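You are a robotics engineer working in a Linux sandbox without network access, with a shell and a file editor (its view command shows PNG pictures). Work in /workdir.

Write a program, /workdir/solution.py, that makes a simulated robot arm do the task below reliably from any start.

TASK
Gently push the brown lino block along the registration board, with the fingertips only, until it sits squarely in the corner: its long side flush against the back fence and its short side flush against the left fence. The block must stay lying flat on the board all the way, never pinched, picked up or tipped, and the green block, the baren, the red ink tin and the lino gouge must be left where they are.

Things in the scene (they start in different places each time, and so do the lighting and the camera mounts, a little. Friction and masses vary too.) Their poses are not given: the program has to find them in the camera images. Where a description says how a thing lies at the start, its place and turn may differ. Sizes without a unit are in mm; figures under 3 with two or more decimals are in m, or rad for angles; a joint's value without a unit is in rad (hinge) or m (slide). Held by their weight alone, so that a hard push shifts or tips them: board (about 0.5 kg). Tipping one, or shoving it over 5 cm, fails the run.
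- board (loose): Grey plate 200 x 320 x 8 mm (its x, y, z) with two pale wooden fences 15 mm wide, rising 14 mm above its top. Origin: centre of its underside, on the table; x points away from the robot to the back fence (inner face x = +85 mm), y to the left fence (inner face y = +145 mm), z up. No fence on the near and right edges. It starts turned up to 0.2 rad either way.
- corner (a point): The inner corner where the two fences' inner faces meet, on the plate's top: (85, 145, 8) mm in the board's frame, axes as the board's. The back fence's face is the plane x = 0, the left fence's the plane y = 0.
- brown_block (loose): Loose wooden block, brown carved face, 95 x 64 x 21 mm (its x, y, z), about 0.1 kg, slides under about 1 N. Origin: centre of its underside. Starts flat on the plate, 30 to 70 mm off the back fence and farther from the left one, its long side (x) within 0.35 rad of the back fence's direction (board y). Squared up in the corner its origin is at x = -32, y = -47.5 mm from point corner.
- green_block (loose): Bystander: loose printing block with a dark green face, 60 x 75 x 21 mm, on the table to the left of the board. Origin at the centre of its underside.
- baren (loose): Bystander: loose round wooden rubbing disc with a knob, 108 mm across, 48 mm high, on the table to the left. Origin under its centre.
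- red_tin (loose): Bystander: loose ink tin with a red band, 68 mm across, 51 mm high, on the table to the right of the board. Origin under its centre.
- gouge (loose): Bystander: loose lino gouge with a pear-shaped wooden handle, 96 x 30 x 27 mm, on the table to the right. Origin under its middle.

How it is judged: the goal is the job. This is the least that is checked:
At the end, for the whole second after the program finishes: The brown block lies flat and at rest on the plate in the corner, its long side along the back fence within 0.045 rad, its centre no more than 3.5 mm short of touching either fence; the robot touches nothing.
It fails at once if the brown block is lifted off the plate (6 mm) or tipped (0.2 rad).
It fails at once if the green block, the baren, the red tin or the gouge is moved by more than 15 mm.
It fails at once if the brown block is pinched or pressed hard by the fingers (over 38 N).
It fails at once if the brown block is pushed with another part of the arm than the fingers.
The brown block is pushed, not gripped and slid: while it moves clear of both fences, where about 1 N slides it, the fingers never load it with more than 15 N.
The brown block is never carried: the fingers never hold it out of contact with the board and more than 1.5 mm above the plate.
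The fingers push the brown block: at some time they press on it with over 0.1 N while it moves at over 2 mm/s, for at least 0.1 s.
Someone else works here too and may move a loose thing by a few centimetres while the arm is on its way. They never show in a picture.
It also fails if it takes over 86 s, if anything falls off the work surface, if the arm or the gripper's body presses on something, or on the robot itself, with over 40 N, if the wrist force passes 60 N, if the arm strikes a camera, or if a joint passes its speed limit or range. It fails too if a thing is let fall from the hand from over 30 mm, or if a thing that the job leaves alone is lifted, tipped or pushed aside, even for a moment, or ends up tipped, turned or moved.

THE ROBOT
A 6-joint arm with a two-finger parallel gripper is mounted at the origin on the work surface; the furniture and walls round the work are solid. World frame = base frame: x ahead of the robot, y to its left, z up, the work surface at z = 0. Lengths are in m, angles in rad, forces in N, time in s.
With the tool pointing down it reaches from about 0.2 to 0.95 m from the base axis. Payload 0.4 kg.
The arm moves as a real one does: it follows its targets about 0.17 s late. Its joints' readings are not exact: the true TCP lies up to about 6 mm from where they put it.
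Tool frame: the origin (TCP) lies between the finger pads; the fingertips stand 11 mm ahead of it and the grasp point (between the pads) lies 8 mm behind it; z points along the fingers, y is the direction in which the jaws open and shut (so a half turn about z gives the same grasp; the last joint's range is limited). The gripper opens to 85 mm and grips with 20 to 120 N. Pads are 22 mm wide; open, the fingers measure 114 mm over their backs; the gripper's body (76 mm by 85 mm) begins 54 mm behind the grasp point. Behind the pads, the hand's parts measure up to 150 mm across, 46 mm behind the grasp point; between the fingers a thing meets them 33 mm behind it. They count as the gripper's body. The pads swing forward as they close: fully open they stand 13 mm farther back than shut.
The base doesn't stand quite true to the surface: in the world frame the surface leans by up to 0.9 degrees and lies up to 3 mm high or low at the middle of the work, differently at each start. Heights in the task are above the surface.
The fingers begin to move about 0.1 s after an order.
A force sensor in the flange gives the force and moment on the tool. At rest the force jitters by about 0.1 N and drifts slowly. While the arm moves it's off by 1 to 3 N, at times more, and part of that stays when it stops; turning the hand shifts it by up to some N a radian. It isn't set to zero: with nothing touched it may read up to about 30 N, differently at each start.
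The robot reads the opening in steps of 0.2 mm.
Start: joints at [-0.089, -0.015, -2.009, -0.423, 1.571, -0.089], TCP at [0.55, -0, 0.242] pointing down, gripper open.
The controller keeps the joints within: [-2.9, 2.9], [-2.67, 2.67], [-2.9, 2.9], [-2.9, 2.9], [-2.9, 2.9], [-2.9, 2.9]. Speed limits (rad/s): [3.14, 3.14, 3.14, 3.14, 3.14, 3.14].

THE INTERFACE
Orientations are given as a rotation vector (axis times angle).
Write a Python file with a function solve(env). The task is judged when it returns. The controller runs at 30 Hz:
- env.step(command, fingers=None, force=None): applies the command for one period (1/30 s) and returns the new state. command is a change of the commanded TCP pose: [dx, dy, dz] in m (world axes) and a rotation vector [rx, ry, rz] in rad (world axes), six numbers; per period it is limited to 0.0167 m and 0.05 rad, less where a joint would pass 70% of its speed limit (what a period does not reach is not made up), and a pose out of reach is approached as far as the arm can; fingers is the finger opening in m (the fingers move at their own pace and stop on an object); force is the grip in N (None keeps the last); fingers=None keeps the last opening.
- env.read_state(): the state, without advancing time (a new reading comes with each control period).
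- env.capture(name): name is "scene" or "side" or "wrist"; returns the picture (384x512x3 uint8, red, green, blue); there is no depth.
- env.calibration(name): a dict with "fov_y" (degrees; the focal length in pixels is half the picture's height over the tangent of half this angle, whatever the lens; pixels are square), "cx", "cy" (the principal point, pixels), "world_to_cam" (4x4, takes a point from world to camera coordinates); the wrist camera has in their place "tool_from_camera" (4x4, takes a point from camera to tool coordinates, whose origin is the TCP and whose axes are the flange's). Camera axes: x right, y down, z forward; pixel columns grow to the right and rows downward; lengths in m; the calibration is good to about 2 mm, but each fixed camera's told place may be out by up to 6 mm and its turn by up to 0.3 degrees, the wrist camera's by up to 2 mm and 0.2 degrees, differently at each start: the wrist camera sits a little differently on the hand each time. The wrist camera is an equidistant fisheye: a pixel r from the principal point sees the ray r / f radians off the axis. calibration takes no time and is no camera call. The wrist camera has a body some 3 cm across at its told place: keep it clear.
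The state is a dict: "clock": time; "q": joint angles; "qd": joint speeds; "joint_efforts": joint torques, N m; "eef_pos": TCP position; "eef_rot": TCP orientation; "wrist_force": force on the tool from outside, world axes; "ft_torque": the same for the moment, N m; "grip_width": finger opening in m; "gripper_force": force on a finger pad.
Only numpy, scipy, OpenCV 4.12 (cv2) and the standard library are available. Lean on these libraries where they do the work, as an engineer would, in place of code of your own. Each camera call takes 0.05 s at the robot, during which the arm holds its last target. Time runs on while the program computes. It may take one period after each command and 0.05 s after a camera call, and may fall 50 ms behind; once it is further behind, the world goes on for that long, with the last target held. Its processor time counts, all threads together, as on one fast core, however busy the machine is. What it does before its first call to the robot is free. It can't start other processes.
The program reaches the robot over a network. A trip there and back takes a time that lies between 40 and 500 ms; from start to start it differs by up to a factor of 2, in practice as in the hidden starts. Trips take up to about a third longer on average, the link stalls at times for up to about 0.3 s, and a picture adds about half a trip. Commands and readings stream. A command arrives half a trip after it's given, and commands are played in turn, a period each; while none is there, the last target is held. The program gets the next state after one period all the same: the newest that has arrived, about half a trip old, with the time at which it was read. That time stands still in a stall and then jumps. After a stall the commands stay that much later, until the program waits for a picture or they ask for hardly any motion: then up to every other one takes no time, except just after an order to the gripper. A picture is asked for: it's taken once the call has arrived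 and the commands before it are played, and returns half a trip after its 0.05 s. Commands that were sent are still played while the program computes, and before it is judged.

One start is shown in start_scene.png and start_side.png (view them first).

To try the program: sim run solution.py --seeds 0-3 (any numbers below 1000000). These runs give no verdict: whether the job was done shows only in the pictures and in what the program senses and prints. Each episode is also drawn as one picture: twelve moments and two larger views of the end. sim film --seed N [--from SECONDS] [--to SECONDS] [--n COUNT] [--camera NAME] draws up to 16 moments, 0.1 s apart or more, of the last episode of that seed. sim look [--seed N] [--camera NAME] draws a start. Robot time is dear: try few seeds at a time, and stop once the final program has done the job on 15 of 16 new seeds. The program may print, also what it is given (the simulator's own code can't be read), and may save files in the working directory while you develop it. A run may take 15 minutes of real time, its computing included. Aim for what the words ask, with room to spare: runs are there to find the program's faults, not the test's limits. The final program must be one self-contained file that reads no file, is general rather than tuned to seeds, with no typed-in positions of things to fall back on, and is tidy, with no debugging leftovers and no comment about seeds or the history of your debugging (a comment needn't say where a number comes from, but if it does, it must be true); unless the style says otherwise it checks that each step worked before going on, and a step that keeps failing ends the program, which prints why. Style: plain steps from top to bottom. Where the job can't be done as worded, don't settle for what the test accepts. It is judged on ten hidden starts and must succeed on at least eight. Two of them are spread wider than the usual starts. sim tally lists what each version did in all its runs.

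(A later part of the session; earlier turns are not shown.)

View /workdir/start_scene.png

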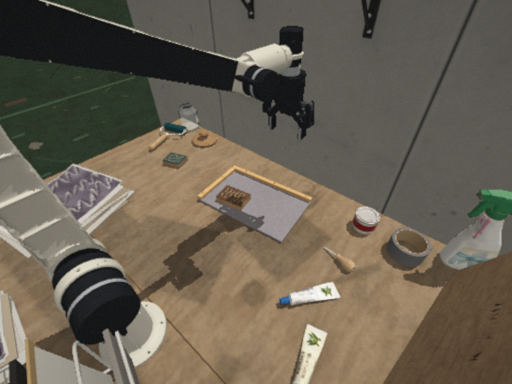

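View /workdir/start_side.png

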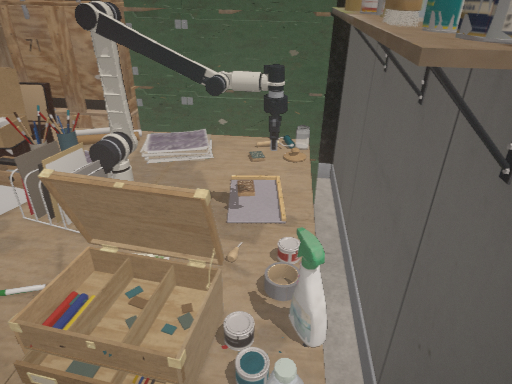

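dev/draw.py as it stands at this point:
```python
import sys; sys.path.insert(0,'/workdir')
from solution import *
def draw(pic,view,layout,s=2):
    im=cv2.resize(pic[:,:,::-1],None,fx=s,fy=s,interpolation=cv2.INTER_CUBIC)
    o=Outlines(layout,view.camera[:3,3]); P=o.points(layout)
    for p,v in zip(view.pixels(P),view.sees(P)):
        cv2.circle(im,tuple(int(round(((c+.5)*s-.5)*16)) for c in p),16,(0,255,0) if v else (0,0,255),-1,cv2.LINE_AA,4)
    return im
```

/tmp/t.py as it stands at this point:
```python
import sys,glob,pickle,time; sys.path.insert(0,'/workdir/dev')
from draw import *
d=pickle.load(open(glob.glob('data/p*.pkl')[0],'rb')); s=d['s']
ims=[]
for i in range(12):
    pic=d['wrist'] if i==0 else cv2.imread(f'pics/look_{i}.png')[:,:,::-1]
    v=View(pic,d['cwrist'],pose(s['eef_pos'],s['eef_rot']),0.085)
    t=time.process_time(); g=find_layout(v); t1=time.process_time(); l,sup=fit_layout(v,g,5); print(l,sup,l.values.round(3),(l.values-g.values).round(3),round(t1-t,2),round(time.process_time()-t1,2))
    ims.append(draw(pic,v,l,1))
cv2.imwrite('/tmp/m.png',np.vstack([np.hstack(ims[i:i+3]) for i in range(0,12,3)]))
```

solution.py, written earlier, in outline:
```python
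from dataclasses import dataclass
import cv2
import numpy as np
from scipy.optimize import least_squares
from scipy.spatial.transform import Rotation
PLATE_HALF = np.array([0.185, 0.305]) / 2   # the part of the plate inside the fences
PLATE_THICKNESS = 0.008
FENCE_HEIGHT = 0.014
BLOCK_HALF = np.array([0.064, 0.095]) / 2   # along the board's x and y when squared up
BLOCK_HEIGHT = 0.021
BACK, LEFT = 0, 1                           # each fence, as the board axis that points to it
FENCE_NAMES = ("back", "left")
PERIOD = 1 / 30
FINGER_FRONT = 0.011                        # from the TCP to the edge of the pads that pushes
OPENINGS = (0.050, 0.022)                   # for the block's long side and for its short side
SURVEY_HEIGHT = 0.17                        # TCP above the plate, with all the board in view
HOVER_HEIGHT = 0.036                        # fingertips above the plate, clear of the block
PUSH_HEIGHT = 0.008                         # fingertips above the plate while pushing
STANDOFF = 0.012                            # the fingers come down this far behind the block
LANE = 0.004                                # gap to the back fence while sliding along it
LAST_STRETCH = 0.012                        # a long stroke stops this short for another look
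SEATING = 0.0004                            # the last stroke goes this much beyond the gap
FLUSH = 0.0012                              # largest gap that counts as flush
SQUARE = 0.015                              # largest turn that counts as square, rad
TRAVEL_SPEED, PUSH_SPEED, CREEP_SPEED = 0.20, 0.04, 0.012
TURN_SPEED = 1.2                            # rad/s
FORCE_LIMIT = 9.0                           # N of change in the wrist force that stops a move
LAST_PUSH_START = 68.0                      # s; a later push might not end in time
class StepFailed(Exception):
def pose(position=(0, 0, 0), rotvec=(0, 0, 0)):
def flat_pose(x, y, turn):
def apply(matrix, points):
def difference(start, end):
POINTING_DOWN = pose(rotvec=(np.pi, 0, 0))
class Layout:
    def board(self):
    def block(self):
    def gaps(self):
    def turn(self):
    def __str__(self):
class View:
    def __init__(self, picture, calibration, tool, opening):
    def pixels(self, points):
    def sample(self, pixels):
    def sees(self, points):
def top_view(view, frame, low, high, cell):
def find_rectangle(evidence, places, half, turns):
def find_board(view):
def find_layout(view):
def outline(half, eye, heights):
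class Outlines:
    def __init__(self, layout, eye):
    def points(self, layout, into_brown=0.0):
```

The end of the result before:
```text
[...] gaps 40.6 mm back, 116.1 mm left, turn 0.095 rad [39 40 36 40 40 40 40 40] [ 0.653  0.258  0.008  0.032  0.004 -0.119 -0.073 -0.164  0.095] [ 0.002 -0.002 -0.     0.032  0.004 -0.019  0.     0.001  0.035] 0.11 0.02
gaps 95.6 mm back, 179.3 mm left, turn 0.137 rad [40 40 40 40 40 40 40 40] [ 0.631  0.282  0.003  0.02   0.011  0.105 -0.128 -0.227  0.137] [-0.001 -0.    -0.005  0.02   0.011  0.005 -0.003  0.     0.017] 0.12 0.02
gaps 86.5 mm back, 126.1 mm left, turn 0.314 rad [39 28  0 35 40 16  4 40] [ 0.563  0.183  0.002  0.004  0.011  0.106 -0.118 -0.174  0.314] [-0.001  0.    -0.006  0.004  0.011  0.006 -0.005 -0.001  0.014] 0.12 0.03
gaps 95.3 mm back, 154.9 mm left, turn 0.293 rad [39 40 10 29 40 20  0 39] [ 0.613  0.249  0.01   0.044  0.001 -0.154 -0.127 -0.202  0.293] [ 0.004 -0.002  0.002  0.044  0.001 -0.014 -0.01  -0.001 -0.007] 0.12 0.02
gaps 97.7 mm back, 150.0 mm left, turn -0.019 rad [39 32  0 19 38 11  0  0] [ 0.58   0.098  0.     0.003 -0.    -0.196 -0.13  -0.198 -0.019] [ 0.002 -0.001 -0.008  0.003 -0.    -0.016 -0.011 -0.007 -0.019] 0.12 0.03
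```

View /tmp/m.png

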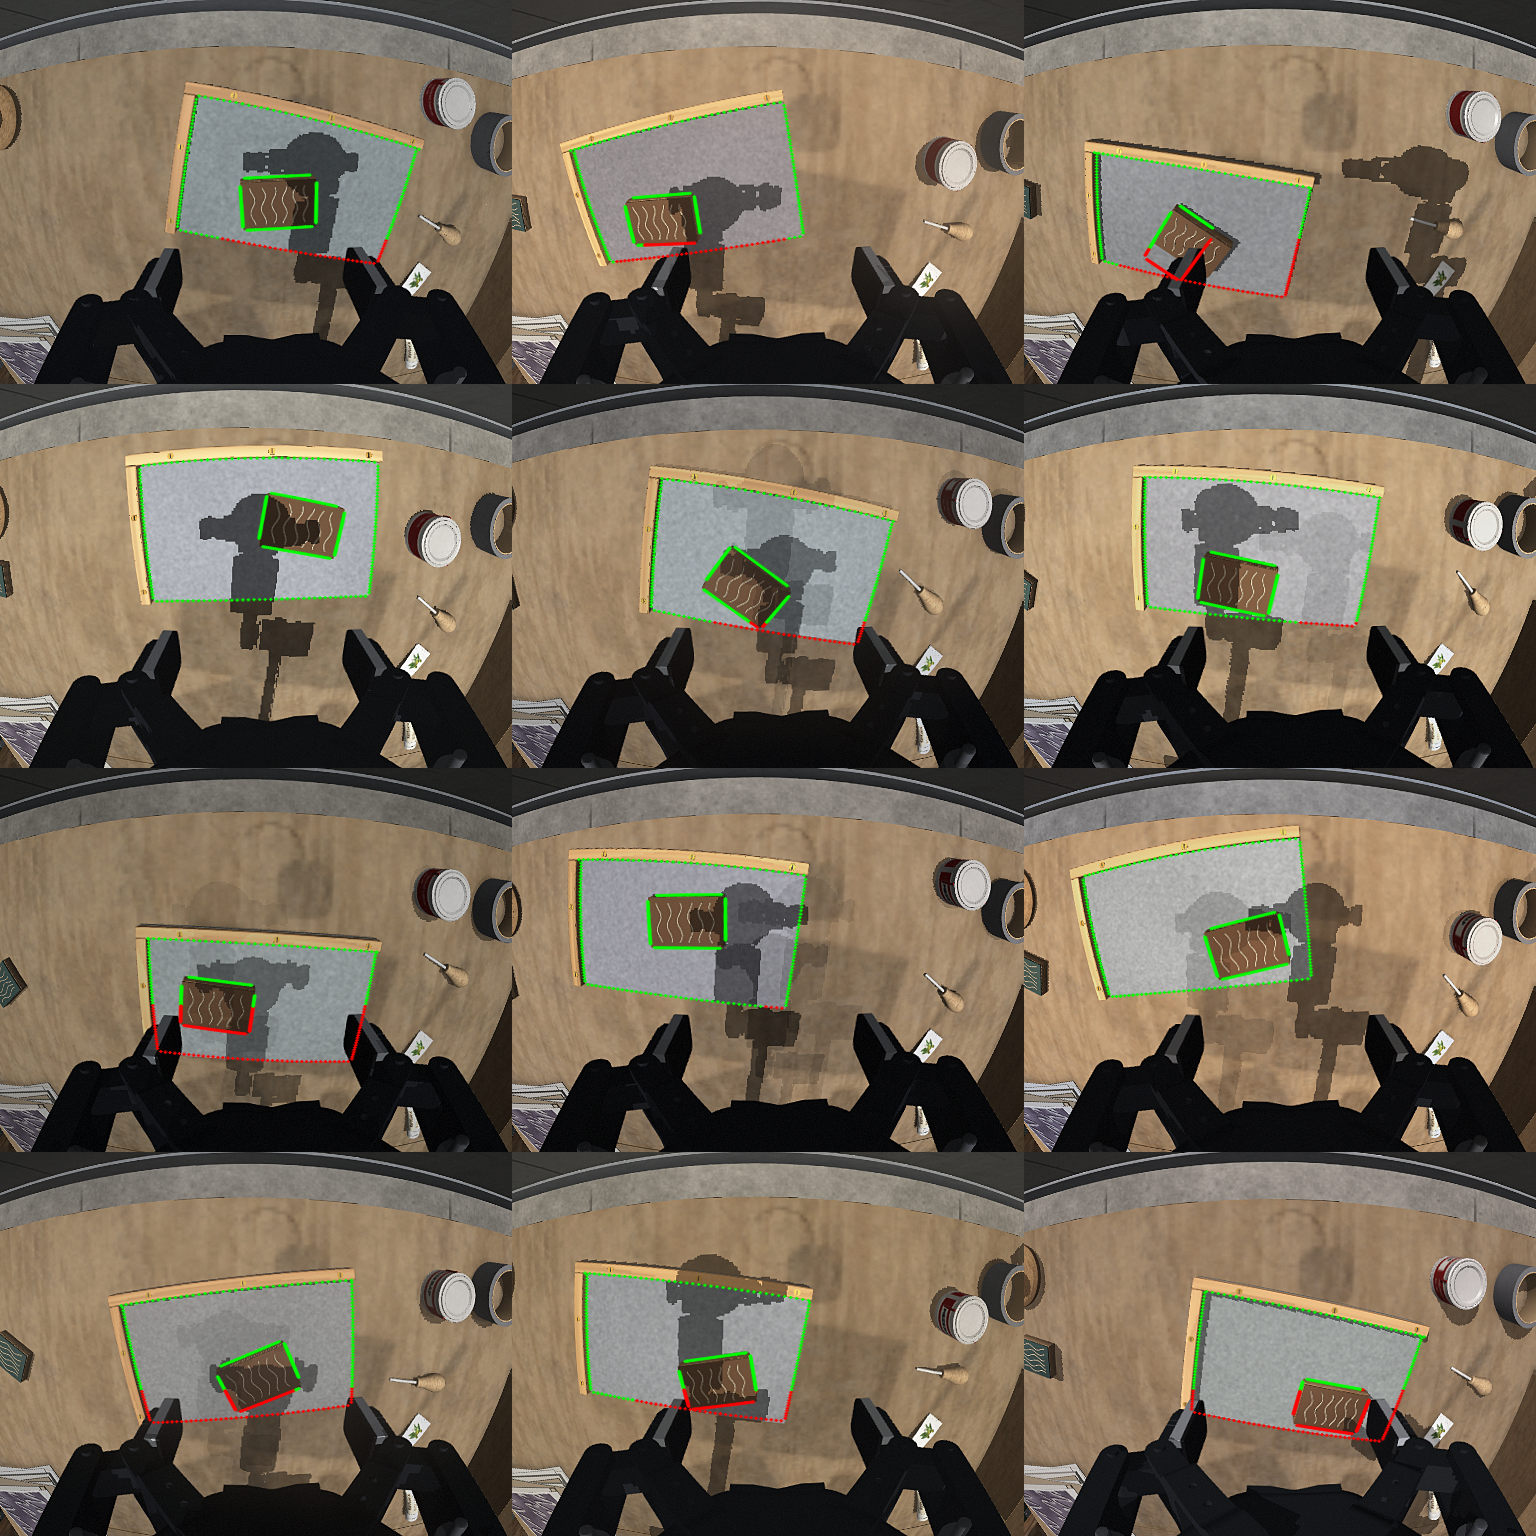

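```bash
cd /workdir; cat solution.py dev/rec.py > dev/inst.py; sim run dev/inst.py --seeds 0
```

```text
seed 0: stopped at 31.07 s: the program stopped with an error, or used up its computing time (31.07 s, 0.22 s of it while the program computed)
  peaks (forces smoothed over 0.04 s; joint_speed as a share of its limit): {'wrist_N': 1.32, 'joint_speed': 0.4}
  printed:
    Traceback (most recent call last):
      File "/workdir/dev/inst.py", line 402, in solve
        try: _solve(e)
             ~~~~~~^^^
      File "/workdir/dev/inst.py", line 382, in solve
        layout = push(robot, layout, BACK, 0)
      File "/workdir/dev/inst.py", line 365, in push
        layout = track(robot, wanted)
      File "/workdir/dev/inst.py", line 337, in track
        raise StepFailed("the block or the board is not where it was expected")
    program.StepFailed: the block or the board is not where it was expected
    survey 2.3333 gaps 80.9 mm back, 80.8 mm left, turn 0.256 rad [40 40 40 40 40 40 40 40] [ 0.6332  0.0775  0.0033  0.0044  0.0077 -0.2005 -0.1129 -0.1283  0.2564]
    track 4.2167 gaps 78.8 mm back, 86.5 mm left, turn 0.250 rad [ 7 31 10 34 40 40 23 40] [ 0.6315  0.0826 -0.0044 -0.0368  0.017  -0.1946 -0.1108 -0.134   0.2503]
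    track 8.8917 gaps 13.1 mm back, 89.1 mm left, turn 0.010 rad [39 30  0 23 40 40 12 40] [ 0.6358  0.0841 -0.0052 -0.049   0.0169 -0.2044 -0.0451 -0.1366  0.0104]
      front [ 0.0114 -0.0017  0.0143] [ 0.73 -1.56  0.69 -3.81 -3.11 -1.52]
    track 10.6917 gaps 3.3 mm back, 89.1 mm left, turn 0.006 rad [35 28  0 22 40 40 11 40] [ 0.6351  0.0846 -0.0053 -0.0496  0.0175 -0.2005 -0.0353 -0.1366  0.0058]
      front [ 0.0114 -0.0019  0.0143] [ 0.74 -1.51  0.67 -3.73 -3.09 -1.49]
    track 14.9167 gaps 1.2 mm back, 85.7 mm left, turn -0.033 rad [ 3  0 32  0  0 40 40 40] [ 0.627   0.0842 -0.0059 -0.0473  0.0172 -0.1572 -0.0332 -0.1332 -0.0329]
    track 19.7583 gaps 5.8 mm back, 4.1 mm left, turn 0.045 rad [ 0 32 27  0 17 17 40 40] [ 0.6327  0.0747  0.0033  0.01    0.0158 -0.203  -0.0378 -0.0516  0.0447]
      front [ 0.0124 -0.0008  0.0129] [ 0.81 -0.29  0.64  4.63 -3.75  0.09]
    track 21.15 gaps 8.1 mm back, 1.3 mm left, turn 0.042 rad [ 6 23 25  0 19  0 40 40] [ 0.6348  0.0743  0.0035  0.0074  0.0251 -0.2021 -0.0401 -0.0488  0.0418]
      front [ 0.0121 -0.0012  0.0122] [ 0.76 -1.8   0.72  2.16 -3.63 -1.62]
    track 22.425 gaps 8.1 mm back, 1.2 mm left, turn 0.037 rad [ 6 23 25  0 17  0 40 40] [ 0.6348  0.0763  0.0036  0.0071  0.025  -0.1978 -0.0401 -0.0487  0.0369]
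      front [ 0.0121 -0.0014  0.0121] [ 0.74 -1.65  0.69  3.02 -3.63 -1.44]
    track 23.6667 gaps 8.2 mm back, 1.1 mm left, turn 0.033 rad [ 7 23 25  0 17  0 40 40] [ 0.6349  0.078   0.0035  0.0066  0.0253 -0.1932 -0.0402 -0.0486  0.0331]
      front [ 0.0121 -0.0014  0.0121] [ 0.76 -1.57  0.69  3.25 -3.7  -1.63]
    track 27.2167 gaps 6.8 mm back, 1.0 mm left, turn 0.035 rad [32  5  3  9 40  0 40 40] [ 0.6322  0.078   0.0035  0.0154  0.0242 -0.1972 -0.0388 -0.0485  0.0345]
    track 30.9667 gaps 0.8 mm back, -5.9 mm left, turn -0.007 rad [13  3  0  0  0  0 40 40] [ 0.6315  0.0707  0.0034  0.0158  0.0239 -0.1944 -0.0328 -0.0416 -0.007 ]
    saved /workdir/data/r1799214620613.pkl
seed 0 drawn, picture: /workdir/pics/film_2_0.png
1 run
```

```bash
cd /workdir; cat > dev/show.py <<'E'
import sys,glob,pickle; sys.path.insert(0,'/workdir/dev')
from draw import *
f=sys.argv[1] if len(sys.argv)>1 and sys.argv[1]!='-' else sorted(glob.glob('/workdir/data/r*.pkl'))[-1]
d=pickle.load(open(f,'rb')); ims=[]
sel=[int(a) for a in sys.argv[2:]]
for n,(i,g,a,k,r) in enumerate(d['fits']):
    if sel and n not in sel: continue
    pic,s,_=d['pics'][i]
    v=View(pic,d['cal'],pose(s['eef_pos'],s['eef_rot']),s['grip_width'])
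    ims.append(draw(pic,v,Layout(r),2 if sel else 1))
c=2 if sel else 3
while len(ims)%c: ims.append(ims[0]*0)
cv2.imwrite('/tmp/m.png',np.vstack([np.hstack(ims[i:i+c]) for i in range(0,len(ims),c)]))
E
python3 dev/show.py
```

View /tmp/m.png

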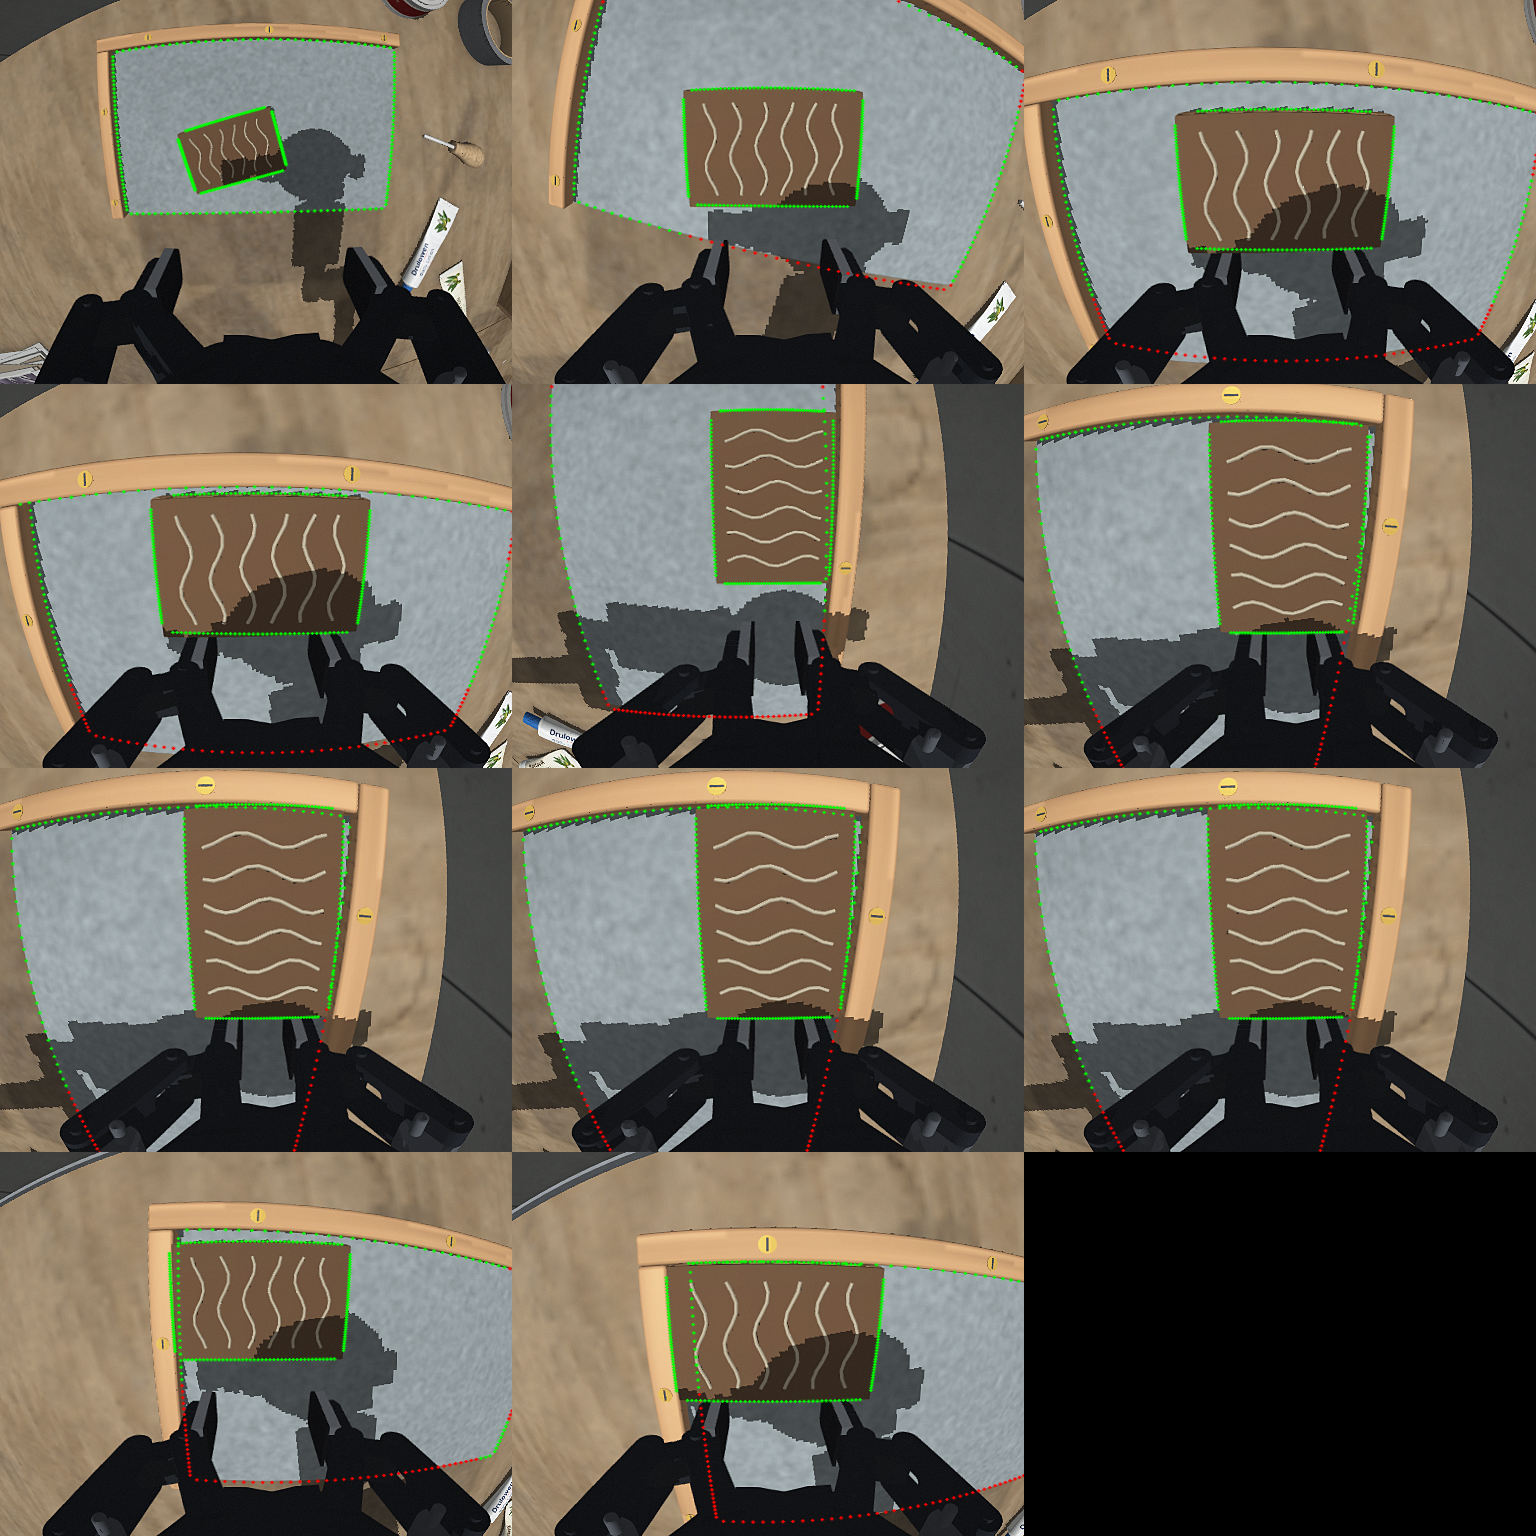

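```bash
cd /workdir; python3 dev/show.py - 0 1 2 4; cat > /tmp/t.py <<'E'
import sys,glob,pickle,time; sys.path.insert(0,'/workdir/dev')
from draw import *
import solution as S
d=pickle.load(open(sorted(glob.glob('data/r*.pkl'))[-1],'rb'))
np.set_printoptions(suppress=True,linewidth=200,precision=4)
for n in (0,1,2,3):
    i,g,a,k,r=d['fits'][n]; pic,s,_=d['pics'][i]
    v=View(pic,d['cal'],pose(s['eef_pos'],s['eef_rot']),s['grip_width'])
    l=Layout(r)
    for it in range(3): l,sup=fit_layout(v,l,20)
    print(n,l,sup,l.values, s['eef_pos'], s['qd'])
    o=Outlines(l,v.camera[:3,3]); P=o.points(l); px=v.pixels(P)
    t=np.gradient(px.reshape(8,-1,2),axis=1).reshape(-1,2); N=t[:,::-1]*(1,-1); tb=v.pixels(o.points(l,.001))-px
    N*=np.sign((N*tb).sum(1,keepdims=True)); N/=np.linalg.norm(N,axis=1,keepdims=True)
    e,u=find_edges(v,px,N,8); u&=v.sees(P); m=np.where(u,((e-px)*N).sum(1),np.nan).reshape(8,40)
    print(m[:,::3].round(1))
E
python3 /tmp/t.py
```

View /tmp/m.png

```text
0 gaps 80.9 mm back, 80.7 mm left, turn 0.256 rad [40 40 40 40 40 40 40 40] [ 0.6333  0.0775  0.0032  0.0046  0.0087 -0.2004 -0.1129 -0.1282  0.2563] [ 0.4638 -0.0438  0.179 ] [-0.0058 -0.0028 -0.0053  0.0001  0.0022  0.0007]
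[[-0.5 -0.2 -0.1 -0.2  0.1 -0.   0.2  0.2  0.3  0.4  0.   0.2  0.2  0.5]
 [ 0.1  0.1 -0.1  0.   0.2  0.1  0.   0.2  0.3  0.2  0.1  0.1  0.2  0.4]
 [ 0.4  0.3  0.2  0.1  0.1  0.4  0.2  0.1  0.  -0.1 -0.2 -0.2 -0.4 -0.1]
 [ 0.1  0.4  0.2  0.3  0.1  0.2  0.1  0.   0.2 -0.   0.1  0.2 -0.   0.1]
 [-0.2 -0.   0.1  0.2  0.2  0.1 -0.   0.1  0.3  0.1 -0.1 -0.1 -0.   0.2]
 [ 0.8  0.6  0.5  0.7  0.6  0.8  0.8  0.6  0.4  0.5  0.5  0.5  0.6  0.7]
 [ 0.1  0.1  0.1  0.   0.1  0.1  0.3 -0.1 -0.3  0.   0.   0.   0.  -0. ]
 [ 0.5  0.5  0.5  0.6  0.7  0.5  0.5  0.6  0.4  0.4  0.4  0.4  0.4  0.4]]
1 gaps 78.8 mm back, 86.8 mm left, turn 0.250 rad [ 8 31  9 34 40 40 23 40] [ 0.6315  0.083  -0.005  -0.0394  0.0183 -0.1944 -0.1108 -0.1343  0.2499] [ 0.4435 -0.0308  0.0477] [ 0.0027  0.0032 -0.0013 -0.0035  0.0008  0.0015]
[[ nan -0.3  0.6  1.5  2.5  nan  nan  nan  nan  nan  nan  nan  nan  nan]
 [ nan  nan  nan -0.3 -0.3 -0.2 -0.1 -0.1  0.1  0.1  0.1  0.3  0.3  0.3]
 [ 1.7  1.1  0.6 -0.   nan  nan  nan  nan  nan  nan  nan  nan  nan  nan]
 [ nan -0.3 -0.2 -0.   0.1 -0.   0.1  0.   0.4  0.4  0.6  0.6  nan  nan]
 [-0.1  0.   0.1 -0.3 -0.  -0.1 -0.3 -0.3 -0.4 -0.4 -0.2 -0.3 -0.4 -0.4]
 [ 0.2  0.2  0.1  0.4  0.2  0.3  0.4  0.4  0.3  0.3  0.5  0.3  0.6  0.7]
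 [-2.1 -1.9 -1.8 -1.6 -1.4 -1.6 -1.1 -0.7 -0.6 -0.4 -0.2  0.2  0.2  0.3]
 [ 0.5  0.4  0.2  0.5  0.7  0.5  0.1  0.5  0.3  0.2  0.4  0.2  0.3  0.2]]
2 gaps 13.1 mm back, 90.0 mm left, turn 0.011 rad [39 30  0 23 40 40 12 40] [ 0.636   0.0849 -0.0061 -0.0553  0.016  -0.2047 -0.0451 -0.1375  0.0113] [ 0.5213 -0.033   0.017 ] [ 0.001   0.0027  0.001  -0.0025 -0.      0.0002]
[[ nan -0.1 -0.  -0.   0.1  0.2  0.  -0.2  0.1 -0.3  0.2 -0.2  0.1  0. ]
 [ 0.2  0.1  0.   0.1 -0.  -0.1  0.  -0.  -0.  -0.1 -0.1  nan  nan  nan]
 [ nan  nan  nan  nan  nan  nan  nan  nan  nan  nan  nan  nan  nan  nan]
 [ nan  nan  nan  0.2  0.1  0.3 -0.2  0.1  0.1 -0.3  nan  nan  nan  nan]
 [-0.1 -0.2 -0.2 -0.2 -0.4 -0.1 -0.1 -0.3 -0.2 -0.4 -0.4  0.2 -0.1 -0.1]
 [ 0.2  0.2  0.3  0.3 -0.   0.1  0.2  0.2  0.2  0.1  0.2  0.  -0.   0.1]
 [-5.  -4.9 -4.1 -4.1 -3.2 -2.9 -2.5 -2.1 -1.4 -1.3 -0.7 -0.3 -0.1  0.5]
 [ 0.4  0.2  0.2  0.1  0.3  0.2  0.2  0.3  0.1  0.1 -0.1  0.3  0.1 -0. ]]
3 gaps 3.3 mm back, 89.5 mm left, turn 0.006 rad [36 27  0 23 40 40 12 40] [ 0.6351  0.085  -0.0057 -0.0523  0.0171 -0.2002 -0.0353 -0.137   0.006 ] [ 0.5306 -0.0348  0.0169] [-0.0011 -0.0021 -0.0003  0.      0.0022 -0.0007]
[[ nan  0.  -0.  -0.1 -0.  -0.1 -0.1 -0.   0.1 -0.1 -0.1 -0.2 -0.   nan]
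 [-0.2  0.   0.  -0.1  0.1  0.1  0.1  0.2  0.2 -0.   nan  nan  nan  nan]
 [ nan  nan  nan  nan  nan  nan  nan  nan  nan  nan  nan  nan  nan  nan]
 [ nan  nan  nan  nan  0.  -0.1  0.1 -0.2  0.  -0.   0.1  nan  nan  nan]
 [-0.1 -0.2 -0.3 -0.2 -0.4 -0.2 -0.3 -0.2 -0.1 -0.3 -0.1 -0.1 -0.1  0.2]
 [-0.   0.2  0.1  0.2  0.1  0.2  0.2  0.2  0.1  0.2  0.1  0.1  0.1  0. ]
 [-4.9 -4.6 -4.1 -4.  -3.3 -2.7 -2.5 -1.9 -1.5 -1.2 -0.9 -0.2 -0.3  0.5]
 [ 0.3  0.4  0.2  0.1  0.2  0.1  0.1  0.   0.1  0.1 -0.1  0.2 -0.  -0.1]]
```

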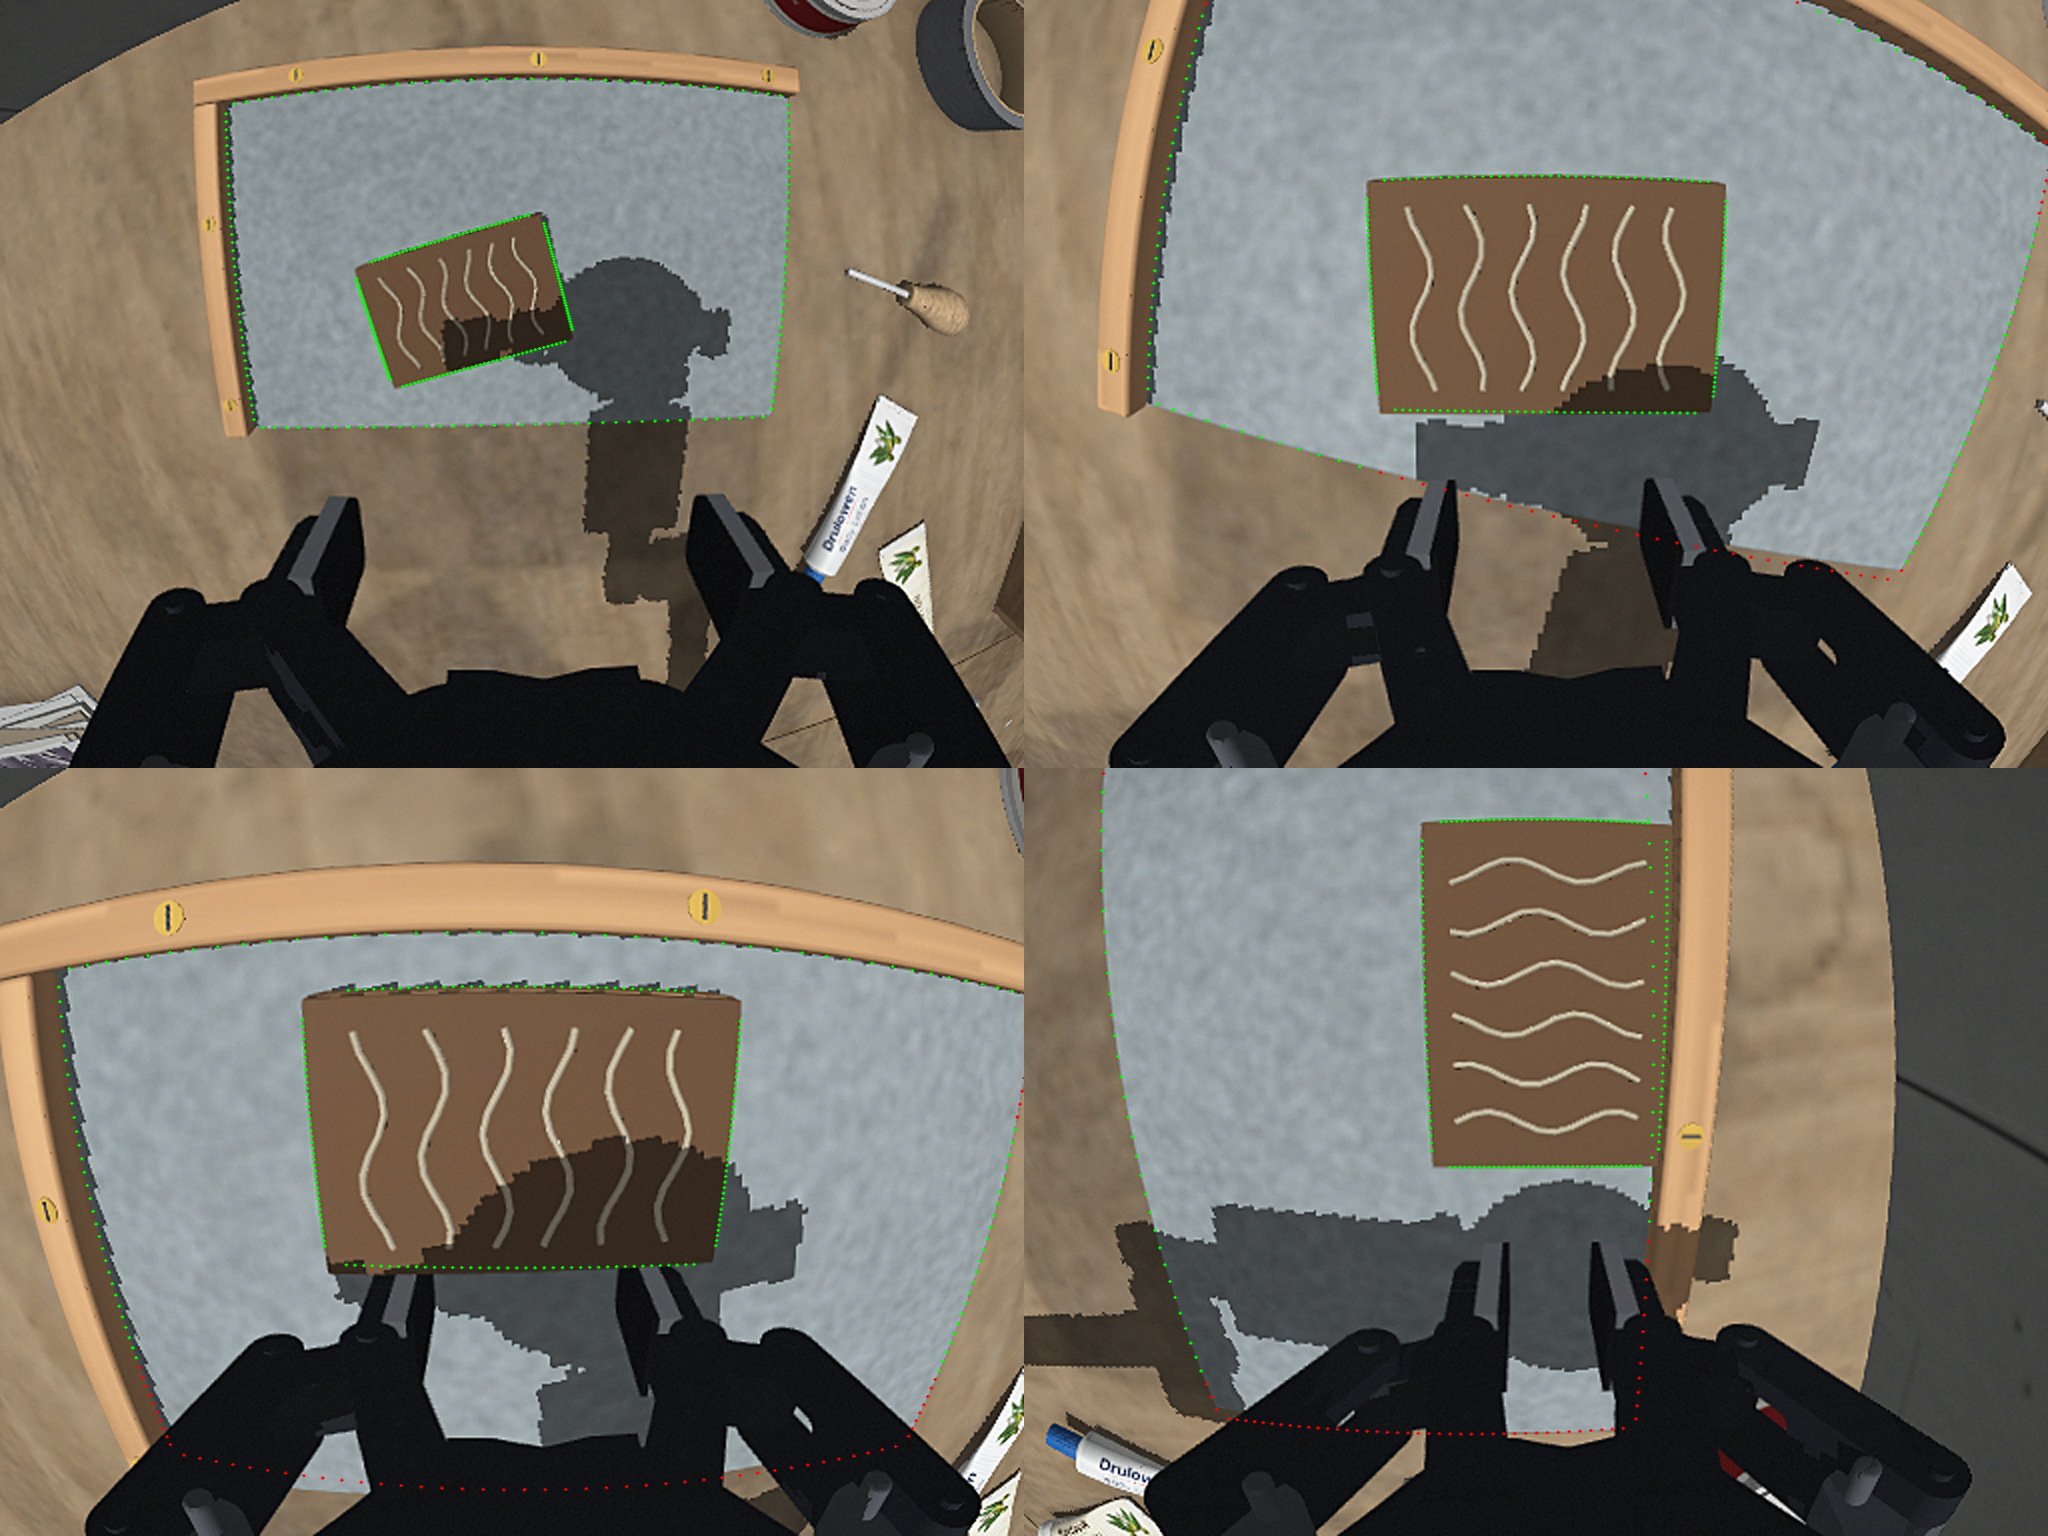

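```bash
cd /workdir; cat > dev/ba.py <<'E'
import sys,glob,pickle,time; sys.path.insert(0,'/workdir/dev')
from draw import *
import solution as S
np.set_printoptions(suppress=True,linewidth=200,precision=4)
d=pickle.load(open(sys.argv[1] if len(sys.argv)>1 else sorted(glob.glob('data/r*.pkl'))[-1],'rb'))
B0=S.BLOCK_HALF.copy()
for n in (0,1,2,3,4):
    i,g,a,k,r=d['fits'][n]; pic,s,_=d['pics'][i]
    v=View(pic,d['cal'],pose(s['eef_pos'],s['eef_rot']),s['grip_width']); f0=v.focal
    x=np.r_[d['fits'][0][4][:6],r[6:] ,0,0,0,0]
    if n: 
        # keep block where it was seen
        x[6:8]=apply(np.linalg.inv(Layout(x).board),Layout(r).block[:3,3])[:2]
    def pts(x,o,ib=0):
        l=Layout(x[:9]); P=o.on_block.copy(); P[:,:2]*=1+x[9:11]/1000/B0
        return np.vstack([apply(l.board,o.on_board+ib*o.board_to_brown),apply(l.block,P+ib*o.block_to_brown)])
    x0=x.copy(); sig=np.array([.01,.01,.01,.02,.02,.1,.02,.02,.3,5,5,1e-3,1e-4])
    for reach in (12,6,3,3):
        o=Outlines(Layout(x[:9]),v.camera[:3,3]); P=pts(x,o); px=v.pixels(P)
        t=np.gradient(px.reshape(8,-1,2),axis=1).reshape(-1,2); N=t[:,::-1]*(1,-1); tb=v.pixels(pts(x,o,.001))-px
        N*=np.sign((N*tb).sum(1,keepdims=True)); N/=np.linalg.norm(N,axis=1,keepdims=True)
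        e,u=find_edges(v,px,N,reach); u&=v.sees(P)
        def m(x):
            v.focal=f0*(1+x[12]); return ((e-v.pixels(pts(x,o)))*N).sum(1)-x[11]
        x=least_squares(lambda x:np.r_[m(x)[u],(x-x0)/sig*.3],x,x_scale=sig,loss='soft_l1',f_scale=reach/6).x
    print(n,x, 'rms',m(x)[u].std())
    print(np.where(u,m(x),np.nan).reshape(8,40)[:,::3].round(1))
E
python3 dev/ba.py
```

```text
0 [ 0.6333  0.0768  0.0046  0.013   0.0104 -0.2009 -0.1129 -0.1276  0.2549 -0.1488 -0.6813 -0.      0.    ] rms 0.11163850032343217
[[-0.3 -0.   0.1 -0.2  0.1  0.2  0.1 -0.1  0.   0.2 -0.1 -0.  -0.1  0.1]
 [ 0.1  0.2 -0.1 -0.   0.1 -0.  -0.1  0.1  0.1  0.  -0.  -0.   0.   0.1]
 [-0.1 -0.1 -0.1 -0.2 -0.1  0.   0.1  0.  -0.  -0.  -0.2 -0.1 -0.2 -0. ]
 [-0.   0.2  0.1  0.1 -0.1  0.  -0.  -0.1  0.1 -0.1 -0.   0.1 -0.1 -0. ]
 [-0.1 -0.3  0.1  0.1  0.1 -0.  -0.1 -0.   0.2 -0.  -0.1 -0.1  0.   0.1]
 [ 0.1 -0.1 -0.1  0.   0.   0.2  0.2  0.1 -0.2 -0.1 -0.  -0.   0.   0.1]
 [ 0.1  0.1  0.  -0.   0.1  0.   0.2 -0.1 -0.4 -0.  -0.1 -0.  -0.2 -0. ]
 [ 0.   0.   0.   0.1  0.2  0.   0.   0.1 -0.  -0.1 -0.1 -0.1 -0.1 -0. ]]
1 [ 0.6337  0.0757  0.0043  0.0094  0.0121 -0.2    -0.1132 -0.1276  0.255  -0.1488 -0.9689  0.     -0.    ] rms 0.10553301636538365
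[[ nan -0.2 -0.  -0.  -0.2  nan  nan  nan  nan  nan  nan  nan  nan  nan]
 [ nan  nan  nan  nan -0.   0.  -0.1 -0.1 -0.1  0.  -0.1  0.   0.  -0. ]
 [-0.1 -0.   0.   0.   nan  nan  nan  nan  nan  nan  nan  nan  nan  nan]
 [-0.1 -0.   0.1  0.1 -0.  -0.   0.   0.  -0.2 -0.2  0.1  0.1  nan  nan]
 [-0.   0.2  0.1 -0.1  0.1 -0.  -0.1 -0.  -0.1 -0.1  0.1  0.1 -0.1  0. ]
 [ 0.   0.  -0.2  0.1 -0.1  0.1  0.1  0.   0.  -0.2  0.   0.1  0.1  0.1]
 [ 0.1  0.   0.   0.   0.  -0.4 -0.1  0.1  0.1  0.  -0.   0.2  0.1 -0.1]
 [-0.  -0.1 -0.3  0.   0.2  0.1 -0.2  0.2 -0.  -0.   0.1 -0.   0.2  0.1]]
2 [ 0.6336  0.0753  0.0061  0.0114  0.0099 -0.2021 -0.0445 -0.1267  0.0064 -0.1749 -1.1109  0.      0.    ] rms 0.13108620393344583
[[ nan -0.2  0.1 -0.1  0.2 -0.   0.  -0.1  0.1 -0.1 -0.3  0.2  0.  -0. ]
 [-0.   0.   0.1 -0.   0.1 -0.1  0.1 -0.   0.1 -0.1  nan  nan  nan  nan]
 [ nan  nan  nan  nan  nan  nan  nan  nan  nan  nan  nan  nan  nan  nan]
 [ nan  nan  nan  0.1 -0.1  0.  -0.  -0.2 -0.1 -0.1  nan  nan  nan  nan]
 [ 0.   0.1  0.   0.1  0.1  0.1  0.1 -0.1 -0.1 -0.3 -0.2  0.2 -0.1 -0. ]
 [-0.1 -0.1  0.  -0.  -0.2 -0.   0.   0.1  0.1  0.   0.  -0.  -0.1 -0.1]
 [-0.  -0.4 -0.  -0.4  0.2  0.2  0.1  0.1  0.2 -0.1 -0.   0.  -0.   0. ]
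 [ 0.  -0.1  0.1 -0.1  0.1  0.   0.1  0.1  0.  -0.  -0.1  0.1  0.  -0.1]]
3 [ 0.6336  0.0753  0.006   0.0107  0.0104 -0.2021 -0.035  -0.1266  0.0061 -0.174  -1.0965  0.      0.    ] rms 0.13343448276800854
[[ nan  nan -0.2  0.1  0.1 -0.1  0.  -0.2 -0.1  0.   0.1  0.1  0.   nan]
 [-0.2  0.  -0.  -0.1 -0.1 -0.1 -0.1  0.   0.1  nan  nan  nan  nan  nan]
 [ nan  nan  nan  nan  nan  nan  nan  nan  nan  nan  nan  nan  nan  nan]
 [ nan  nan  nan  0.1  0.   0.2  0.  -0.1  0.1 -0.2  0.2  nan  nan  nan]
 [ 0.4  0.  -0.   0.1 -0.2  0.  -0.  -0.   0.  -0.2  0.1  0.  -0.   0.2]
 [-0.1 -0.  -0.  -0.  -0.1  0.   0.1  0.1  0.1  0.1  0.2  0.1  0.1  0. ]
 [-0.  -0.5 -0.1 -0.6  0.1  0.1  0.2  0.2  0.1 -0.1 -0.2  0.1 -0.2  0.1]
 [ 0.2  0.1  0.1 -0.1 -0.  -0.1 -0.  -0.   0.   0.  -0.2  0.2 -0.1 -0.2]]
4 [ 0.635   0.0773  0.005   0.0067  0.0125 -0.2022 -0.0356 -0.1284  0.0063  0.1444 -0.9412  0.      0.    ] rms 0.07688753704343726
[[ nan  nan  nan  nan  nan -0.   nan  nan  nan  nan -0.   nan  nan  nan]
 [ nan  nan  nan  nan  nan  nan  nan  nan  nan  nan  nan  nan  nan  nan]
 [ nan  nan  0.1 -0.  -0.   0.   0.1 -0.1 -0.1  0.1 -0.   0.   0.1  nan]
 [ nan  nan  nan  nan  nan  nan  nan  nan  nan  nan  nan  nan  nan  nan]
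 [ nan  nan  nan  nan  nan  nan  nan  nan  nan  nan  nan  nan  nan  nan]
 [-0.  -0.   0.   0.  -0.1  0.   0.   0.   0.   0.   0.  -0.  -0.1  0. ]
 [-0.  -0.1  0.   0.1 -0.   0.1 -0.2  0.1 -0.  -0.1 -0.  -0.   0.1  0.1]
 [ 0.   0.   0.   0.  -0.   0.   0.  -0.   0.  -0.1  0.1  0.   0.  -0.1]]
```

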